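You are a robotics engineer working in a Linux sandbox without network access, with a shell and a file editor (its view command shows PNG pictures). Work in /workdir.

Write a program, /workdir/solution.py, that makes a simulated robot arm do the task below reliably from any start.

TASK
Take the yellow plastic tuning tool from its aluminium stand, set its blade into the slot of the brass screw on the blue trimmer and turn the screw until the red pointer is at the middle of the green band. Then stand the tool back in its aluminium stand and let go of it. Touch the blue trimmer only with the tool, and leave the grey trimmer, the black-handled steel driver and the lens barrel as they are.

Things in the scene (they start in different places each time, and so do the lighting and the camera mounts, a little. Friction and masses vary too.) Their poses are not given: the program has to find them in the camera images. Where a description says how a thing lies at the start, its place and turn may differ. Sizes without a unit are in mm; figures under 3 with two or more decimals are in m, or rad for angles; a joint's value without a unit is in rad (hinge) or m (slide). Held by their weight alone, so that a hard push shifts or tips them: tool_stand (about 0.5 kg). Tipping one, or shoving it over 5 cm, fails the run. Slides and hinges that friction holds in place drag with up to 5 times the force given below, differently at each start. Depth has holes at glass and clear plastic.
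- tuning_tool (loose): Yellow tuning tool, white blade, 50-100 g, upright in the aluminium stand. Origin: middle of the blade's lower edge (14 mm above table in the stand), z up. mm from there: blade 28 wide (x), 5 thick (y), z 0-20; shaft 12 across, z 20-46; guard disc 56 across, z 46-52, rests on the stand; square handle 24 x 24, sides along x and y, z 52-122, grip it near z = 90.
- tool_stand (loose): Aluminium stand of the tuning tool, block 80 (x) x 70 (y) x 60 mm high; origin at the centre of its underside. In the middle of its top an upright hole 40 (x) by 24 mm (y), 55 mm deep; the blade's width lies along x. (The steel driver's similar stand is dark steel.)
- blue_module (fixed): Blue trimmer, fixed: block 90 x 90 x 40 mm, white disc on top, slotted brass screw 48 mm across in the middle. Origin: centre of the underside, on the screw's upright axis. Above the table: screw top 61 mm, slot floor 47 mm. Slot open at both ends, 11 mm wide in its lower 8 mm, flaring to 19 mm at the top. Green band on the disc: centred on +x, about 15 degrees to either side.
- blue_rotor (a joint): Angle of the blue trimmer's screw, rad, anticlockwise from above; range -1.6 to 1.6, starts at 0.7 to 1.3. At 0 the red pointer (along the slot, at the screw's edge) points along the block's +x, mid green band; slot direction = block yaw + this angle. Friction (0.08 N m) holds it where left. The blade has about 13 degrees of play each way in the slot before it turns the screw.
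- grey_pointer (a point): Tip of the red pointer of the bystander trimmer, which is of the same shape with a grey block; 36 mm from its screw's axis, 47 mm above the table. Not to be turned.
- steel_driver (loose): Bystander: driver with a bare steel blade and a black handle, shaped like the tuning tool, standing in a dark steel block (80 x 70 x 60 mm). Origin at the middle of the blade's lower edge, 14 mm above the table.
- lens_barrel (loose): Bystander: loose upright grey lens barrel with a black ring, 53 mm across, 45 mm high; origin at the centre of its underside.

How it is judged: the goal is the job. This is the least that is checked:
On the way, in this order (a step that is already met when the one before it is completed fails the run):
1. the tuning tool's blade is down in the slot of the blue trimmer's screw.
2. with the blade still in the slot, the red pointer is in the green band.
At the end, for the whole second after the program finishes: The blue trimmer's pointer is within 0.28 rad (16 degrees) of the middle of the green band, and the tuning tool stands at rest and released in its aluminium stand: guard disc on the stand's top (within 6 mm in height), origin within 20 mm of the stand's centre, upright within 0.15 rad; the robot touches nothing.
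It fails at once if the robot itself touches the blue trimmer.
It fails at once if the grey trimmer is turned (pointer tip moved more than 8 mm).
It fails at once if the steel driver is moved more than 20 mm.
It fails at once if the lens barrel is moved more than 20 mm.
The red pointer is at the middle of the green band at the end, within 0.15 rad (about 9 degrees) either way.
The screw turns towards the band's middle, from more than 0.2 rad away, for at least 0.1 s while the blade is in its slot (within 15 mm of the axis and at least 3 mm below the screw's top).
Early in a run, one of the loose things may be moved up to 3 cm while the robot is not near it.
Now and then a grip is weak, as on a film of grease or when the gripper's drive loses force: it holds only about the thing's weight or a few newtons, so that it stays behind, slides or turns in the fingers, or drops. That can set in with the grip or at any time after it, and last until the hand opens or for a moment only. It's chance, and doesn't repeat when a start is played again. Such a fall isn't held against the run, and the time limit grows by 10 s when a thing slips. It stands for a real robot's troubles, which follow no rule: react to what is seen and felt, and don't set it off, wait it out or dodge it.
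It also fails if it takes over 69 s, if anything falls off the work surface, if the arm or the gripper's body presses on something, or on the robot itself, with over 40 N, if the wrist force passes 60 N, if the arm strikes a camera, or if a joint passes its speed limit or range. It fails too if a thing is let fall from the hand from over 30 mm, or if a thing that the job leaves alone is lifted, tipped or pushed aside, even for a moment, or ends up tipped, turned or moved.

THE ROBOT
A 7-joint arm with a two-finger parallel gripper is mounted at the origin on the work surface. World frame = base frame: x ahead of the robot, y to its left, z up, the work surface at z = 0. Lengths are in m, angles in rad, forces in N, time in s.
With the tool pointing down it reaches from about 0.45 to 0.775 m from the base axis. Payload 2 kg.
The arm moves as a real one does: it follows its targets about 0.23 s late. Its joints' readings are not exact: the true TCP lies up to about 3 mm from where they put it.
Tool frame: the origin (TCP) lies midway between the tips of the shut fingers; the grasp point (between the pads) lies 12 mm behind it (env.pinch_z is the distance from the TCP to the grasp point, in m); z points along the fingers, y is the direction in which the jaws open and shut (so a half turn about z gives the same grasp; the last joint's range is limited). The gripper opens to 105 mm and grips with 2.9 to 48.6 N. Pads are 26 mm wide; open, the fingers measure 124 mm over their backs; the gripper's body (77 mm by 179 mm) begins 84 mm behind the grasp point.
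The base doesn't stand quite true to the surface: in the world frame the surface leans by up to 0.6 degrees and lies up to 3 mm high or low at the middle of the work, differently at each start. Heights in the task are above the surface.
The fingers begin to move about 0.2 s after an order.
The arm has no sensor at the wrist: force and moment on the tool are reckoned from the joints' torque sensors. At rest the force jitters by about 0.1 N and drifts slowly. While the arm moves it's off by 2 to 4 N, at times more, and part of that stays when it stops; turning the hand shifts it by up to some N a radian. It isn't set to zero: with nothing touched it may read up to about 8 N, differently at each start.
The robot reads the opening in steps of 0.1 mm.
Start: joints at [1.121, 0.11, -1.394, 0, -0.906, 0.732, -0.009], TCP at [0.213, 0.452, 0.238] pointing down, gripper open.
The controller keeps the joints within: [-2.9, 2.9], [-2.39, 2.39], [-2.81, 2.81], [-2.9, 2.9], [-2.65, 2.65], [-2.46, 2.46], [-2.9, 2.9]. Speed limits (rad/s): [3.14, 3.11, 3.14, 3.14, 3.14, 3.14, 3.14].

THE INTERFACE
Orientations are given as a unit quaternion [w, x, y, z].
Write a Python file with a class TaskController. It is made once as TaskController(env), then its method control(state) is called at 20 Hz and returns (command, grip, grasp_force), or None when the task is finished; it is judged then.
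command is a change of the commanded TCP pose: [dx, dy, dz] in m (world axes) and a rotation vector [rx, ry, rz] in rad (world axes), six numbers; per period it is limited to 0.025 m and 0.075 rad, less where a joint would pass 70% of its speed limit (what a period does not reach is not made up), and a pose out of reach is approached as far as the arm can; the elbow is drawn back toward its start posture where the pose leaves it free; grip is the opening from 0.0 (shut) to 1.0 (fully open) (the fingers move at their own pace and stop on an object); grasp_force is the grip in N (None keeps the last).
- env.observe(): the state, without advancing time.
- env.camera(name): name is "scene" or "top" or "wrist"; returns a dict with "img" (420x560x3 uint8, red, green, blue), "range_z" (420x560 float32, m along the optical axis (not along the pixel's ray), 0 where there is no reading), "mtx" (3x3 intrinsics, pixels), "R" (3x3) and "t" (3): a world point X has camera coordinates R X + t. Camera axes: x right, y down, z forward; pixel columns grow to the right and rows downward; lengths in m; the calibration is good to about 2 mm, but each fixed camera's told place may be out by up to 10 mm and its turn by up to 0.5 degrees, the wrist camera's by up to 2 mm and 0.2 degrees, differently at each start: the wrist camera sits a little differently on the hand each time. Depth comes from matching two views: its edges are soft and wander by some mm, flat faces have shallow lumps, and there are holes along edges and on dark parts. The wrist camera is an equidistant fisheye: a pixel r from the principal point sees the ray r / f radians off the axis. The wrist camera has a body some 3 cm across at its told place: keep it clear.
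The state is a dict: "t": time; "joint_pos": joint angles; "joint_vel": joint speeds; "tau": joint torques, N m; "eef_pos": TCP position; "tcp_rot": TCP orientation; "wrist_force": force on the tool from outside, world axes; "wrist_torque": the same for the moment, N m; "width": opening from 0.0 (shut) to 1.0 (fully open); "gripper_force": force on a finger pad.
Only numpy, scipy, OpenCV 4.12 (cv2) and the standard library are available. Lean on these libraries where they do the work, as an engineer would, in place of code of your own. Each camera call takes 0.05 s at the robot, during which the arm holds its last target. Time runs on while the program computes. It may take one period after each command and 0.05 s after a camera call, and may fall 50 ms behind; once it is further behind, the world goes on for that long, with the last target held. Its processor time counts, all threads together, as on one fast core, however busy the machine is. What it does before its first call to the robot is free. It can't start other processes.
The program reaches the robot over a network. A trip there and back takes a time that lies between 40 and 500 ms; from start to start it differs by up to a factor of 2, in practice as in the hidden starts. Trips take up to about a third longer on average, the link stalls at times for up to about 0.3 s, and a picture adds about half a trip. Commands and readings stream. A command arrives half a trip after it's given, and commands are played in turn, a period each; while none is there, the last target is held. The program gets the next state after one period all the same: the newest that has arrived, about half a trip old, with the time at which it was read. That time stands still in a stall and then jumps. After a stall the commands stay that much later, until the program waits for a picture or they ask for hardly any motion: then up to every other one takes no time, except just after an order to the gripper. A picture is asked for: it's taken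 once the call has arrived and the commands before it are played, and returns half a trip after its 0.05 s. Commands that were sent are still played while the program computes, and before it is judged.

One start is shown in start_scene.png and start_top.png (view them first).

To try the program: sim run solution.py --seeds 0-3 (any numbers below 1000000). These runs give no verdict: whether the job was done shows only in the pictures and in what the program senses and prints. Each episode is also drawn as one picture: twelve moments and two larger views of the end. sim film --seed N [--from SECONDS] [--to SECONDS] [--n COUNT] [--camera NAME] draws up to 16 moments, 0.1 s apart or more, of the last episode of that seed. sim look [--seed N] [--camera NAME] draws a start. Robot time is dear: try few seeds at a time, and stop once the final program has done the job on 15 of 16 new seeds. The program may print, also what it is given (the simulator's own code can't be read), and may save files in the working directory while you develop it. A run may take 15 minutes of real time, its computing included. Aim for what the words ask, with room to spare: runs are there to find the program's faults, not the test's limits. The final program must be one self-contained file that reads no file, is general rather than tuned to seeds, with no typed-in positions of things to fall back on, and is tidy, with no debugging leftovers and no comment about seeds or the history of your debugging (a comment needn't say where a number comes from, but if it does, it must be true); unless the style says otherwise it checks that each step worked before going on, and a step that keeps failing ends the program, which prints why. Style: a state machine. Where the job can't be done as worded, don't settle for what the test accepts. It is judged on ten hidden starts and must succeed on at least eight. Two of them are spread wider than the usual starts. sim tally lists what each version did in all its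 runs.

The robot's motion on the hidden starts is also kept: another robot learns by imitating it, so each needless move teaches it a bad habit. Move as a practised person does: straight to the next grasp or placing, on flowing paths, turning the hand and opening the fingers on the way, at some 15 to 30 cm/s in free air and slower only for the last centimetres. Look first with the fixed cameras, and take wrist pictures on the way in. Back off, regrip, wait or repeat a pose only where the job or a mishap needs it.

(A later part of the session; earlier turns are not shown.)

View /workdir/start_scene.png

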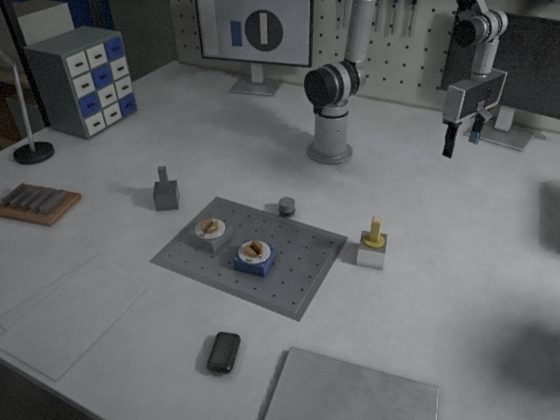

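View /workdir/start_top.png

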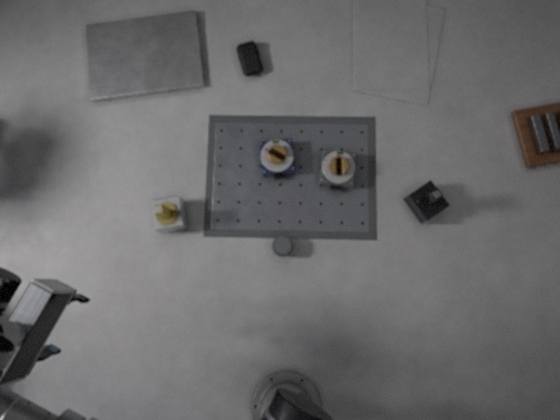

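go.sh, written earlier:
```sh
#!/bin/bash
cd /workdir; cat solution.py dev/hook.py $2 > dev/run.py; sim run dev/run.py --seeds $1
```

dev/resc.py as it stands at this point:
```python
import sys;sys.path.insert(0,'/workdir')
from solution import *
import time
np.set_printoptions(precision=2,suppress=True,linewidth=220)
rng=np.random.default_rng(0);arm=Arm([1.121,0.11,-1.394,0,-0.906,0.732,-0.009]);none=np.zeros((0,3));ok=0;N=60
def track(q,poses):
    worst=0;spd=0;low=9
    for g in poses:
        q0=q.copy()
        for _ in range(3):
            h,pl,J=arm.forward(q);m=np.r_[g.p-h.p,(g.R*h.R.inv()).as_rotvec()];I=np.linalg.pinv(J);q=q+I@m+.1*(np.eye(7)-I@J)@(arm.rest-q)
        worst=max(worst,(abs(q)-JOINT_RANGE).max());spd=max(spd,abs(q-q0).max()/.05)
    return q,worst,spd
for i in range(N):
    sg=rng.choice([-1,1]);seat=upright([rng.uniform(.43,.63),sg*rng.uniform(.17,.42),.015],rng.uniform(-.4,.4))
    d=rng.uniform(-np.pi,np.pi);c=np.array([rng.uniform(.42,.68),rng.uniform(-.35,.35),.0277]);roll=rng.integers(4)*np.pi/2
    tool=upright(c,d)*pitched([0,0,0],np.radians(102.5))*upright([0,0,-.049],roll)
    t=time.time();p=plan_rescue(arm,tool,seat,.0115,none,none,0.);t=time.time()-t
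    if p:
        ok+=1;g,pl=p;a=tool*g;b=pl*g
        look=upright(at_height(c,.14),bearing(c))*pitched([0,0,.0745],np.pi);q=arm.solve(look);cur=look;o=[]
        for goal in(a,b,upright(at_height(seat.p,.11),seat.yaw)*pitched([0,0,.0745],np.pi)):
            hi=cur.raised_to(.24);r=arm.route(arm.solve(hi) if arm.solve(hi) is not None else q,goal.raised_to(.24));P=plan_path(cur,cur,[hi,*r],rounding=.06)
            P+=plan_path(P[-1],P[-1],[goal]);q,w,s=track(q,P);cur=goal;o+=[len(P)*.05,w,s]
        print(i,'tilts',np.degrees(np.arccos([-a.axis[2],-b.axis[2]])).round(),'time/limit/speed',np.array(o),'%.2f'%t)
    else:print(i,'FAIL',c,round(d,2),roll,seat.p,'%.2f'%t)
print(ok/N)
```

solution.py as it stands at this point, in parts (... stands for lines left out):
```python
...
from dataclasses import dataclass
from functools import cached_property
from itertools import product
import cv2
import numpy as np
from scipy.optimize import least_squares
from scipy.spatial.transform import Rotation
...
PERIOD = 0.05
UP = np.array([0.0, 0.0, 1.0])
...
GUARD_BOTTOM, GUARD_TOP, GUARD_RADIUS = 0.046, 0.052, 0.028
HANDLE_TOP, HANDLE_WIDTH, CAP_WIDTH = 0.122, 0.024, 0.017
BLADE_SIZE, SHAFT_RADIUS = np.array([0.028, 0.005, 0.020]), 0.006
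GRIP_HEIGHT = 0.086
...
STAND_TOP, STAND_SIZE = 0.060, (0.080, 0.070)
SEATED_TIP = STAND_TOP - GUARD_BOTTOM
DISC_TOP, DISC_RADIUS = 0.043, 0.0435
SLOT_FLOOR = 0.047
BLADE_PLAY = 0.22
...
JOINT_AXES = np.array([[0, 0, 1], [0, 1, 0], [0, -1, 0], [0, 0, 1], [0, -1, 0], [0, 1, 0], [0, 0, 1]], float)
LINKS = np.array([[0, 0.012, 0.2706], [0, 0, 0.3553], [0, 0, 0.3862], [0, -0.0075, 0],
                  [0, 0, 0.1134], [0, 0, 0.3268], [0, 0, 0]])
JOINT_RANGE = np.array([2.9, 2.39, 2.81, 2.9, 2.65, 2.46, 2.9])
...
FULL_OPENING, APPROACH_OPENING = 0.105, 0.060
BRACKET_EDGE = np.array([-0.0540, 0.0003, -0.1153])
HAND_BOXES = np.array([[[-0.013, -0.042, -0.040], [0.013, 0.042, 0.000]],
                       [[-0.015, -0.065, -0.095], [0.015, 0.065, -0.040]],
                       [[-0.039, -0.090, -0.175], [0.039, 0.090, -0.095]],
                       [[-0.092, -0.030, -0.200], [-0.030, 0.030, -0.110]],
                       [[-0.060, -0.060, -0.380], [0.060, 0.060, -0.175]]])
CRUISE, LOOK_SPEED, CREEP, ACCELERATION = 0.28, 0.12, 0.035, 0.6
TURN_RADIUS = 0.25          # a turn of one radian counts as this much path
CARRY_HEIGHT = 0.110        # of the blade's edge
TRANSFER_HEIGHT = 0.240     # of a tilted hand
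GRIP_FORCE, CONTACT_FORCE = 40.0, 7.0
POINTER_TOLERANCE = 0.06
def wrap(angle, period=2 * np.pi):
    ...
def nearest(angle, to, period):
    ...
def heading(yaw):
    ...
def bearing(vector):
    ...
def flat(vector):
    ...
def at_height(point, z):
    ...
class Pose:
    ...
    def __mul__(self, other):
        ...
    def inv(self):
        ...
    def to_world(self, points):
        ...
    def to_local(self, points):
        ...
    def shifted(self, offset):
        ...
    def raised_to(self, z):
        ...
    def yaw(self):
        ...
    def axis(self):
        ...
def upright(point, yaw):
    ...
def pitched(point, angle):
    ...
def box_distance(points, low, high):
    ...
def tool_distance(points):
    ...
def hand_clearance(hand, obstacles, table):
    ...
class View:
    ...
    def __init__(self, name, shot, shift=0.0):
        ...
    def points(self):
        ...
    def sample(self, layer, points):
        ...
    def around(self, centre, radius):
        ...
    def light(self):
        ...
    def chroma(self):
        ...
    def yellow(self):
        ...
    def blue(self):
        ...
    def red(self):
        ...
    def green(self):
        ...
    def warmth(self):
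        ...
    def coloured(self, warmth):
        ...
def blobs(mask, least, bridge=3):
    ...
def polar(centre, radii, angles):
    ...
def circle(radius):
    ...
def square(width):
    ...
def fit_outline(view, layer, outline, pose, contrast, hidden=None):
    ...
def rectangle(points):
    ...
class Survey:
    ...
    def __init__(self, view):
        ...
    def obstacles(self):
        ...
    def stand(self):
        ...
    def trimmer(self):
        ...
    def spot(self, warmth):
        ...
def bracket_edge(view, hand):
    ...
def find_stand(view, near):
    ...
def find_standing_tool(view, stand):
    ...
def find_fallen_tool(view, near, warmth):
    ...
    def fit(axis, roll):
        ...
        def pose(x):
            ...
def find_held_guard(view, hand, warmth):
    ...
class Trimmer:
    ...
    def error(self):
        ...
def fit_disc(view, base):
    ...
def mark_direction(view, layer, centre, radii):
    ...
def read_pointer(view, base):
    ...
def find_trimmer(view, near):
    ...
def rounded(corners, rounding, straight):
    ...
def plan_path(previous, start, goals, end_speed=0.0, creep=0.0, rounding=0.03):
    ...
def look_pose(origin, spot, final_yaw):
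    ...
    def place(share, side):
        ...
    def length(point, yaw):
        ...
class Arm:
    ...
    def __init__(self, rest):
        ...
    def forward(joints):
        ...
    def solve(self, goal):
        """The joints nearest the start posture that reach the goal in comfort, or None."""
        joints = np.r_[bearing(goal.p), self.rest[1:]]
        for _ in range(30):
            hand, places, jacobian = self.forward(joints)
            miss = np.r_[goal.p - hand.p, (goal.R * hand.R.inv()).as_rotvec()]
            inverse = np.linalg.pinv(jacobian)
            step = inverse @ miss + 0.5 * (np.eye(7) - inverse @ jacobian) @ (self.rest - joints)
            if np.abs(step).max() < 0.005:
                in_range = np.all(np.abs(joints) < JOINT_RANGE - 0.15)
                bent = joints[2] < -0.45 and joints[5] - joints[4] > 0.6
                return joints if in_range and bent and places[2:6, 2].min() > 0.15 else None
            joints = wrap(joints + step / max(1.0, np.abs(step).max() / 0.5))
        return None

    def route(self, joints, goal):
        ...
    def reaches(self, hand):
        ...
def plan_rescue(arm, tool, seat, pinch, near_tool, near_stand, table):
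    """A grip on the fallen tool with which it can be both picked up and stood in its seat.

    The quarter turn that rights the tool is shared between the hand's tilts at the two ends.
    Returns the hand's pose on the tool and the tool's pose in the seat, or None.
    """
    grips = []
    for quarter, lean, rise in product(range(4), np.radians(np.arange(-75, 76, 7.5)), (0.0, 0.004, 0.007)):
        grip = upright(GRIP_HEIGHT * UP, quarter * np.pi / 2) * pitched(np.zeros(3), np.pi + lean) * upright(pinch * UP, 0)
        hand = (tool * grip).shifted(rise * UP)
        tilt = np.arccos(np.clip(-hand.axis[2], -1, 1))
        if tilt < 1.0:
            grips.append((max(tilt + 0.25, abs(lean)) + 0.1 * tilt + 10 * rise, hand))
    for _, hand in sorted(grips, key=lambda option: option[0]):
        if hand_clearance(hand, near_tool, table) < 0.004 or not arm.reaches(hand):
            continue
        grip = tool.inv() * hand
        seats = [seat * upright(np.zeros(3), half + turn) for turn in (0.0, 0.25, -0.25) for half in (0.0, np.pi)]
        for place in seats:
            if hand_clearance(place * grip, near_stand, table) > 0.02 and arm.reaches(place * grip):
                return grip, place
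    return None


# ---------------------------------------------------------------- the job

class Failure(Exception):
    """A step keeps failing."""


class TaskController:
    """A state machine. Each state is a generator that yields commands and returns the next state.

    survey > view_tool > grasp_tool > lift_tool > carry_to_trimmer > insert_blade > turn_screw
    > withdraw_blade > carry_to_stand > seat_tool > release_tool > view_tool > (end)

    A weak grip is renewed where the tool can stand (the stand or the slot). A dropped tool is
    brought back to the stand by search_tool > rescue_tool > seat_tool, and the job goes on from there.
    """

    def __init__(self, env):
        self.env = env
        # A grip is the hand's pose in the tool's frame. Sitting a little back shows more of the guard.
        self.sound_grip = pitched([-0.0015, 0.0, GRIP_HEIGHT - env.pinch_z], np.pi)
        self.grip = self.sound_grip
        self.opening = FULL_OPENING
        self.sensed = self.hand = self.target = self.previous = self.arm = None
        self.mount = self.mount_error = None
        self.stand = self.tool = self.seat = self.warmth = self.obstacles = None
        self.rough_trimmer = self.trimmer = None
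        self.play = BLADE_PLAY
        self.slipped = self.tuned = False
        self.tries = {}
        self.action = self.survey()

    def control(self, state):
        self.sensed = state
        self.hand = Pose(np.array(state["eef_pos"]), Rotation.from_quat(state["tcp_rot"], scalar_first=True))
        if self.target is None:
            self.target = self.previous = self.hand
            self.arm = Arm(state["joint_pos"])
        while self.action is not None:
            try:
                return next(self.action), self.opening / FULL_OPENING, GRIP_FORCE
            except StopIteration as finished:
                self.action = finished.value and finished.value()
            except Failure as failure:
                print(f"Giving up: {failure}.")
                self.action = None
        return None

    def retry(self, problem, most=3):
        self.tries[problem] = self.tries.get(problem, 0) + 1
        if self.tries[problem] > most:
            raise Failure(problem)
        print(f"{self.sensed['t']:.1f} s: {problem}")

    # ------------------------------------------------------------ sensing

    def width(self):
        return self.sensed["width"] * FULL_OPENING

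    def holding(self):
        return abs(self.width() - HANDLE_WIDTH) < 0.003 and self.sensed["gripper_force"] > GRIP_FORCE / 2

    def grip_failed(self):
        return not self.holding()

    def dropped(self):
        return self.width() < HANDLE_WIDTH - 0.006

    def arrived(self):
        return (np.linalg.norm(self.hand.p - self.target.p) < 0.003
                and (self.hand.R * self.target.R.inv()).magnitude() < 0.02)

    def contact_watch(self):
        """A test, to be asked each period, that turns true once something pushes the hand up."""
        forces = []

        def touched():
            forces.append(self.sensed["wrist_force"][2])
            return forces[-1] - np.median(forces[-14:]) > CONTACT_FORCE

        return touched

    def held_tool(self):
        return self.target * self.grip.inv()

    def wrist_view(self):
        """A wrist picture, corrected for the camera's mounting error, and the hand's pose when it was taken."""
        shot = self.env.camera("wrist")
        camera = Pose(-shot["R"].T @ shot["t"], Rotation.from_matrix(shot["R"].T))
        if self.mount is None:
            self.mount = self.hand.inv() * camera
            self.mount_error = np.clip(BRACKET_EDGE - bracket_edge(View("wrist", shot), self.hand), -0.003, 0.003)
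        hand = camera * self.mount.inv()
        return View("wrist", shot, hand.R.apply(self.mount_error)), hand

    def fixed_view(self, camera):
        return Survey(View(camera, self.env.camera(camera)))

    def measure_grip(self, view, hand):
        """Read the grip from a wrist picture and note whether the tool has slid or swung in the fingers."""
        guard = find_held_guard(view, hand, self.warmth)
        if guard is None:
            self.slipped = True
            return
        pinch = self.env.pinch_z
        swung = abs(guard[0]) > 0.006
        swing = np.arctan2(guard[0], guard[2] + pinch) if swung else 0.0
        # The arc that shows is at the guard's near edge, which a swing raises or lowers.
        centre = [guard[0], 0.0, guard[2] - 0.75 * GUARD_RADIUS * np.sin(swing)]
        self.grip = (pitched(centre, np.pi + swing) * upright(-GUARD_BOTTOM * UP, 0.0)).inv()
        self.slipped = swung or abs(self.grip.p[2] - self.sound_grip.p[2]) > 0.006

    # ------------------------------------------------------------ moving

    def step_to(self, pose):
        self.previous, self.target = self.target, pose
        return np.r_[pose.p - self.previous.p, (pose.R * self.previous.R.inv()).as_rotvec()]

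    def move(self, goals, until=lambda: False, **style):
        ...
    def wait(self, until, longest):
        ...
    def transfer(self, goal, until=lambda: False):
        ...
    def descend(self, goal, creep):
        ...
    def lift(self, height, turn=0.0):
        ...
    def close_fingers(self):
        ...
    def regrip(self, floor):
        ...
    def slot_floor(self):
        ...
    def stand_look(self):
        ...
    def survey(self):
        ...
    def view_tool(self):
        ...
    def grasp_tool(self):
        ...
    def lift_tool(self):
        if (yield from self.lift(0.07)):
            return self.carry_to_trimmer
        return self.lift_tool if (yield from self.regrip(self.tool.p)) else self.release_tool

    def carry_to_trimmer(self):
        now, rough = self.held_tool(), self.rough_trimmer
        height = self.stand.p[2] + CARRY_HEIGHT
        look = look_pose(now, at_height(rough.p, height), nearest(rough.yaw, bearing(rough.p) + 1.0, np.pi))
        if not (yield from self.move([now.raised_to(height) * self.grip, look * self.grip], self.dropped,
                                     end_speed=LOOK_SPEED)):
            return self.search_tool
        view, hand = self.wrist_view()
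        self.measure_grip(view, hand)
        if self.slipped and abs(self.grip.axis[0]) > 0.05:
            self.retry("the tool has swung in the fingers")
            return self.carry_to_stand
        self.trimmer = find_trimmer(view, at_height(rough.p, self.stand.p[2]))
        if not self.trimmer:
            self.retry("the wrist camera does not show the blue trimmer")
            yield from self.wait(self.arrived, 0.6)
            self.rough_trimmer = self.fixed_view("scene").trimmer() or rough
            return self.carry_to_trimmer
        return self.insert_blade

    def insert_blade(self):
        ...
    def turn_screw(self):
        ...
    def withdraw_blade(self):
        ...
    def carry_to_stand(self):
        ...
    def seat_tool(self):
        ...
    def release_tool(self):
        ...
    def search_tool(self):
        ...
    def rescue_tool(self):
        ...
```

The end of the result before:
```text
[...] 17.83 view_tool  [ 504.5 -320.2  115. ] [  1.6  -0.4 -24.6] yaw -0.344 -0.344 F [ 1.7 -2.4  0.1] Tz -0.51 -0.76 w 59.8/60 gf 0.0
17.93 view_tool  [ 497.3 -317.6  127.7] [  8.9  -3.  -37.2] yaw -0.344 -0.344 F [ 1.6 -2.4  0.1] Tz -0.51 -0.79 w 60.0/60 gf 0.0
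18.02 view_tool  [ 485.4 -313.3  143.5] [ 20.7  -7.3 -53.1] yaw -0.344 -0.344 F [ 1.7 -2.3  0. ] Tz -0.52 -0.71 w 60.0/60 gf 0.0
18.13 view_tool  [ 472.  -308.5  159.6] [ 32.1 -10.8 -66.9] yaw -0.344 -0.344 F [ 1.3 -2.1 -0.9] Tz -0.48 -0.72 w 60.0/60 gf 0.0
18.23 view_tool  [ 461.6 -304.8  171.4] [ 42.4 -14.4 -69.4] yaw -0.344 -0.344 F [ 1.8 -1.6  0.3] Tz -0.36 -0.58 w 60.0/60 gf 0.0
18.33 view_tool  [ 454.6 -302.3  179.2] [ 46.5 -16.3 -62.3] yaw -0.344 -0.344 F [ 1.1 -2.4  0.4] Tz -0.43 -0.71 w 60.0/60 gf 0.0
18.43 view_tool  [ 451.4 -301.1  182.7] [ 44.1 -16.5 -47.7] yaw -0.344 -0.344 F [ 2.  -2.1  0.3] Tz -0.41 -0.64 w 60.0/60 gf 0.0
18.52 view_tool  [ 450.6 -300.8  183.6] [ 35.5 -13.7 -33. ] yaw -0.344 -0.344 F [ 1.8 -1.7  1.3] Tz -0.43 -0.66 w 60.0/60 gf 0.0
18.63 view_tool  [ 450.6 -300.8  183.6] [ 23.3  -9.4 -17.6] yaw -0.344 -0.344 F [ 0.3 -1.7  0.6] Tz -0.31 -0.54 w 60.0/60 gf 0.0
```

```bash
cd /workdir; cat > dev/resc2.py <<'E'
import sys;sys.path.insert(0,'/workdir')
src=open('/workdir/solution.py').read()
tst=open('/workdir/dev/resc.py').read().replace('from solution import *','').replace('N=60','N=100').replace("print(i,'tilts'","res.append(o) or (lambda *a:0)(i,'tilts'").replace("else:print(i,'FAIL',c,round(d,2),roll,seat.p,'%.2f'%t)","else:fails.append((round(float(wrap(d-bearing(c))),1),round(float(flat(c)),2),int(roll/1.5)%2))").replace('print(ok/N)',"res=np.array(res);print(ok/N,'limit',res[:,1::3].max(),'speed',np.sort(res[:,2::3].max(1))[-8:],fails)")
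for name,reps in [('base',[]),('bend.3',[('> 0.6\n                return joints','> 0.3\n                return joints')]),('bend-.2',[('> 0.6\n                return joints','> -0.2\n                return joints')]),
  ('bend.3+turn+margin',[('> 0.6\n                return joints','> 0.3\n                return joints'),('(0.0, 0.25, -0.25)','(0.0, 0.2, -0.2, 0.38, -0.38)'),('JOINT_RANGE - 0.15','JOINT_RANGE - 0.08')]),
  ('all+lean',[('> 0.6\n                return joints','> 0.3\n                return joints'),('(0.0, 0.25, -0.25)','(0.0, 0.2, -0.2, 0.38, -0.38)'),('JOINT_RANGE - 0.15','JOINT_RANGE - 0.08'),('-75, 76, 7.5','-82.5, 83, 7.5'),('tilt < 1.0','tilt < 1.12'),('min() > 0.15','min() > 0.12')])]:
    s=src
    for a,b in reps: assert a in s,a; s=s.replace(a,b)
    print(name);exec(s+'\nres=[];fails=[]\n'+tst,{'__name__':'__main__'})
E
python3 dev/resc2.py
```

```text
base
0.74 limit 0.0 speed [1.56 1.57 1.58 1.58 1.58 1.61 1.62 1.92] [(-0.7, 0.62, 0), (-1.2, 0.76, 0), (-3.0, 0.58, 0), (-0.2, 0.54, 0), (-0.4, 0.59, 1), (-2.9, 0.68, 1), (0.2, 0.6, 1), (0.9, 0.68, 0), (-0.1, 0.73, 0), (-0.7, 0.66, 0), (-3.0, 0.58, 0), (-3.1, 0.58, 0), (-0.9, 0.75, 0), (0.7, 0.69, 1), (3.0, 0.62, 1), (-0.1, 0.63, 0), (3.1, 0.45, 0), (0.9, 0.66, 1), (-0.4, 0.71, 1), (-0.1, 0.59, 1), (1.0, 0.66, 1), (-0.3, 0.59, 0), (-1.2, 0.68, 0), (3.1, 0.56, 1), (-0.5, 0.67, 1), (-0.3, 0.68, 1)]
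bend.3
0.82 limit 0.0 speed [2.55 2.98 3.01 3.09 3.39 4.07 4.17 4.53] [(-0.7, 0.62, 0), (-1.2, 0.76, 0), (-0.4, 0.59, 1), (0.2, 0.6, 1), (0.9, 0.68, 0), (-0.1, 0.73, 0), (-0.7, 0.66, 0), (-0.9, 0.75, 0), (0.7, 0.69, 1), (-0.1, 0.63, 0), (0.9, 0.66, 1), (-0.4, 0.71, 1), (-0.1, 0.59, 1), (1.0, 0.66, 1), (-0.3, 0.59, 0), (-1.2, 0.68, 0), (-0.5, 0.67, 1), (-0.3, 0.68, 1)]
bend-.2
0.82 limit 12.692778136268409 speed [  2.46   2.55   2.68   2.98   3.01   3.02   4.17 268.88] [(-0.7, 0.62, 0), (-1.2, 0.76, 0), (-0.4, 0.59, 1), (0.2, 0.6, 1), (0.9, 0.68, 0), (-0.1, 0.73, 0), (-0.7, 0.66, 0), (-0.9, 0.75, 0), (0.7, 0.69, 1), (-0.1, 0.63, 0), (0.9, 0.66, 1), (-0.4, 0.71, 1), (-0.1, 0.59, 1), (1.0, 0.66, 1), (-0.3, 0.59, 0), (-1.2, 0.68, 0), (-0.5, 0.67, 1), (-0.3, 0.68, 1)]
bend.3+turn+margin
0.82 limit 0.0 speed [2.45 2.55 3.01 3.07 3.39 4.07 4.17 4.53] [(-0.7, 0.62, 0), (-1.2, 0.76, 0), (-0.4, 0.59, 1), (0.2, 0.6, 1), (0.9, 0.68, 0), (-0.1, 0.73, 0), (-0.7, 0.66, 0), (-0.9, 0.75, 0), (0.7, 0.69, 1), (-0.1, 0.63, 0), (0.9, 0.66, 1), (-0.4, 0.71, 1), (-0.1, 0.59, 1), (1.0, 0.66, 1), (-0.3, 0.59, 0), (-1.2, 0.68, 0), (-0.5, 0.67, 1), (-0.3, 0.68, 1)]
all+lean
0.89 limit 0.0 speed [2.45 2.55 3.01 3.07 3.39 4.07 4.17 4.53] [(-1.2, 0.76, 0), (0.9, 0.68, 0), (-0.1, 0.73, 0), (-0.7, 0.66, 0), (-0.9, 0.75, 0), (0.7, 0.69, 1), (-0.1, 0.63, 0), (0.9, 0.66, 1), (-0.4, 0.71, 1), (-0.5, 0.67, 1), (-0.3, 0.68, 1)]
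```

```bash
cd /workdir; python3 - <<'E'
s=open('solution.py').read()
def rep(a,b):
    global s
    assert a in s,a
    s=s.replace(a,b)
a=s.index('        pinch = self.env.pinch_z\n');b=s.index('    # ------------------------------------------------------------ moving')
s=s[:a]+'''        if abs(guard[0]) > 0.006:
            # The arc that shows is at the guard's near edge, which the swing raises or lowers.
            swing = np.arctan2(guard[0], guard[2] + self.env.pinch_z)
            centre = [guard[0], 0.0, guard[2] - 0.75 * GUARD_RADIUS * np.sin(swing)]
            self.grip = (pitched(centre, np.pi + swing) * upright(-GUARD_BOTTOM * UP, 0.0)).inv()
        else:
            self.grip = self.sound_grip.raised_to(guard[2] + GUARD_BOTTOM)
        self.slipped = self.swung() or abs(self.grip.p[2] - self.sound_grip.p[2]) > 0.006

    def swung(self):
        return self.grip.axis[2] > -0.999

'''+s[b:]
rep("if self.slipped and abs(self.grip.axis[0]) > 0.05:","if self.swung():")
open('solution.py','w').write(s)
E
cat > dev/inj_drop.py <<'E'
import random as _rd
def _inject(s, st, out):
    if not hasattr(s,'k'): s.k=0; s.when=_rd.SystemRandom().randint(14,26); s.which=_rd.SystemRandom().choice(['carry_to_trimmer','carry_to_stand'])
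    if s.last==s.which or s.k>=s.when: s.k+=1
    if s.k==s.when: print('INJECT drop',s.which,st['t'])
    if s.when<=s.k<s.when+8: return out[0],0.27,out[2]
    return out
TaskController.inject=_inject
E
dev/go.sh 7-10 dev/inj_drop.py
```

```text
seed 7: ran (12.72 s, 0.36 s of it while the program computed)
  peaks (forces smoothed over 0.04 s; joint_speed as a share of its limit): {'wrist_N': 1.96, 'joint_speed': 0.39}
  printed:
    stand (array([4.659e-01, 1.622e-01, 3.000e-04]), -0.176)
    tool (array([0.4676, 0.1631, 0.0152]), -0.246)
    guard [ 1.2  0.1 30. ] 
    INJECT drop carry_to_trimmer 5.8167
    guard None SLIPPED
    pointer 0.97 [ 0.4785 -0.1395 -0.0012]
    trim (array([ 0.4785, -0.1395, -0.0012]), np.float64(-0.044), np.float64(0.97), np.float64(1.014))
    8.2 s: the tool has dropped
    fallen (array([ 0.417 , -0.04  ,  0.0355]), array([-0.   , -0.976, -0.217]), array([-1.  ,  0.  , -0.01]))
    fallen (array([ 0.4187, -0.0389,  0.0365]), array([-0.   , -0.974, -0.228]), array([-1.  , -0.01,  0.05]))
    stand None
    Giving up: the dropped tool lies where it cannot be gripped safely.
    215980748 0.0 view_tool | 2.2 grasp_tool | 4.0 lift_tool | 4.6 carry_to_trimmer | 6.5 insert_blade | 8.2 search_tool | 11.0 None
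seed 8: ran (16.87 s, 0.34 s of it while the program computed)
  peaks (forces smoothed over 0.04 s; joint_speed as a share of its limit): {'wrist_N': 2.76, 'joint_speed': 0.36}
  printed:
    stand (array([ 0.4887,  0.329 , -0.0019]), -0.264)
    tool (array([0.4903, 0.3306, 0.0127]), -0.162)
    guard [ 1.1 -0.2 30.4] 
    guard [ 0.9 -0.  30.3] 
    pointer 0.941 [ 0.6824  0.0299 -0.0015]
    trim (array([ 0.6824,  0.0299, -0.0015]), np.float64(-0.034), np.float64(0.941), np.float64(0.976))
    pointer 0.312 [ 0.6812  0.0304 -0.0015]
    pointer -0.023 [ 0.6812  0.0308 -0.0015]
    guard [ 1.2 -0.2 30.3] 
    INJECT drop carry_to_stand 12.1583
    13.0 s: the tool has dropped
    fallen (array([0.605 , 0.1861, 0.0356]), array([-0.55 ,  0.806, -0.219]), array([-0.83, -0.56,  0.02]))
    fallen (array([0.6024, 0.1832, 0.0361]), array([-0.524,  0.822, -0.223]), array([ 0.85,  0.53, -0.04]))
    stand (array([ 0.4869,  0.3295, -0.0035]), -0.238)
    Giving up: the dropped tool lies where it cannot be gripped safely.
    215989410 0.0 view_tool | 2.1 grasp_tool | 4.2 lift_tool | 4.7 carry_to_trimmer | 6.8 insert_blade | 8.4 turn_screw | 10.5 withdraw_blade | 11.0 carry_to_stand | 13.0 search_tool | 15.2 None
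seed 9: ran (44.29 s, 0.32 s of it while the program computed)
  peaks (forces smoothed over 0.04 s; joint_speed as a share of its limit): {'wrist_N': 31.83, 'joint_speed': 0.37}
  printed:
    stand (array([ 0.4213, -0.3521,  0.0008]), -0.379)
    tool (array([ 0.4219, -0.3532,  0.015 ]), -0.428)
    guard [ 1.8 -0.1 30.5] 
    INJECT drop carry_to_trimmer 7.0417
    guard None SLIPPED
    pointer None [ 0.4803 -0.1701  0.0116]
    trim None
    7.6 s: the wrist camera does not show the blue trimmer
    8.1 s: the tool has dropped
    fallen (array([ 0.4713, -0.2997,  0.008 ]), array([-0.008,  0.926,  0.377]), array([ 1.  ,  0.03, -0.06]))
    fallen (array([ 0.4705, -0.2993,  0.0082]), array([-0.008,  0.927,  0.374]), array([ 1.  ,  0.01, -0.01]))
    stand (array([ 0.4202, -0.352 , -0.0005]), -0.371)
    19.4 s: the blade did not go into the stand
    20.3 s: the blade did not go into the stand
    22.6 s: the blade did not go into the stand
    24.0 s: the blade did not go into the stand
    stand (array([ 0.4193, -0.3492,  0.0005]), -0.38)
    tool (array([ 0.4159, -0.3468,  0.0149]), -0.435)
    guard [-0.2 -0.2 30.3] 
    guard [-0.4 -0.  30.5] 
    pointer 0.726 [ 5.050e-01 -1.449e-01  1.000e-04]
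    trim (array([ 5.050e-01, -1.449e-01,  1.000e-04]), np.float64(-0.014), np.float64(0.726), np.float64(0.74))
    pointer 0.37 [ 5.072e-01 -1.467e-01  1.000e-04]
    pointer -0.011 [ 5.072e-01 -1.464e-01  1.000e-04]
    guard [ 0.1 -0.2 30.5] 
    guard [-0.3 -0.1 30.4] 
    stand (array([ 4.187e-01, -3.500e-01,  1.000e-04]), -0.37)
    stand (array([ 4.174e-01, -3.486e-01,  4.000e-04]), -0.368)
    tool (array([ 0.4193, -0.3492,  0.0148]), -0.381)
    Done: the pointer is +0.00 rad from the band's middle; the tool is in its stand.
    216014009 0.0 view_tool | 3.7 grasp_tool | 5.5 lift_tool | 6.0 carry_to_trimmer | 8.1 search_tool | 10.5 rescue_tool | 18.2 seat_tool | 26.3 release_tool | 29.9 view_tool | 30.4 grasp_tool | 32.1 lift_tool | 32.7 carry_to_trimmer | 33.9 insert_blade | 35.8 turn_screw | 37.9 withdraw_blade | 38.5 carry_to_stand | 39.8 seat_tool | 41.4 release_tool | 42.0 view_tool | 42.8 None
seed 10: ran (45.5 s, 0.43 s of it while the program computed)
  peaks (forces smoothed over 0.04 s; joint_speed as a share of its limit): {'wrist_N': 5.61, 'joint_speed': 0.46}
  printed:
    stand (array([ 0.4342, -0.3612, -0.0008]), 0.067)
    tool (array([ 0.437 , -0.3632,  0.0138]), 0.019)
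    guard [ 1.5  0.6 30. ] 
    INJECT drop carry_to_trimmer 7.6583
    8.5 s: the tool has dropped
    fallen (array([ 0.4675, -0.1055,  0.0386]), array([ 0.243,  0.945, -0.22 ]), array([ 0.97, -0.26, -0.04]))
    fallen (array([ 0.4688, -0.1051,  0.0388]), array([ 0.251,  0.942, -0.224]), array([ 0.96, -0.27, -0.08]))
    stand None
    stand (array([ 0.4326, -0.3607, -0.0008]), 0.067)
    tool (array([ 0.4319, -0.3569,  0.0141]), 0.066)
    guard [-0.2  0.5 30.3] 
    guard [ 0.   0.5 35.3] SLIPPED
    pointer 1.162 [0.5854 0.1187 0.0013]
    trim (array([0.5854, 0.1187, 0.0013]), np.float64(0.059), np.float64(1.162), np.float64(1.102))
    34.6 s: the grip is weak
    pointer 0.423 [0.5869 0.1189 0.0013]
    pointer 0.061 [0.5871 0.1193 0.0013]
    guard [ 1.4  0.2 30.2] 
    guard [ 0.8  0.1 30.2] 
    stand (array([ 0.4339, -0.3604, -0.0014]), 0.067)
    stand (array([ 0.4322, -0.3594, -0.0007]), 0.068)
    tool (array([ 0.4331, -0.36  ,  0.0138]), 0.065)
    Done: the pointer is +0.00 rad from the band's middle; the tool is in its stand.
    216003703 0.0 view_tool | 3.7 grasp_tool | 5.8 lift_tool | 6.4 carry_to_trimmer | 8.5 search_tool | 11.4 rescue_tool | 20.8 seat_tool | 23.3 release_tool | 27.6 view_tool | 27.9 grasp_tool | 30.0 lift_tool | 30.6 carry_to_trimmer | 33.0 insert_blade | 35.8 turn_screw | 38.0 withdraw_blade | 38.7 carry_to_stand | 40.9 seat_tool | 42.6 release_tool | 43.2 view_tool | 44.0 None
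seed 7 drawn, picture: /workdir/pics/film_26_7.png
seed 8 drawn, picture: /workdir/pics/film_26_8.png
seed 9 drawn, picture: /workdir/pics/film_26_9.png
seed 10 drawn, picture: /workdir/pics/film_26_10.png
4 run
```

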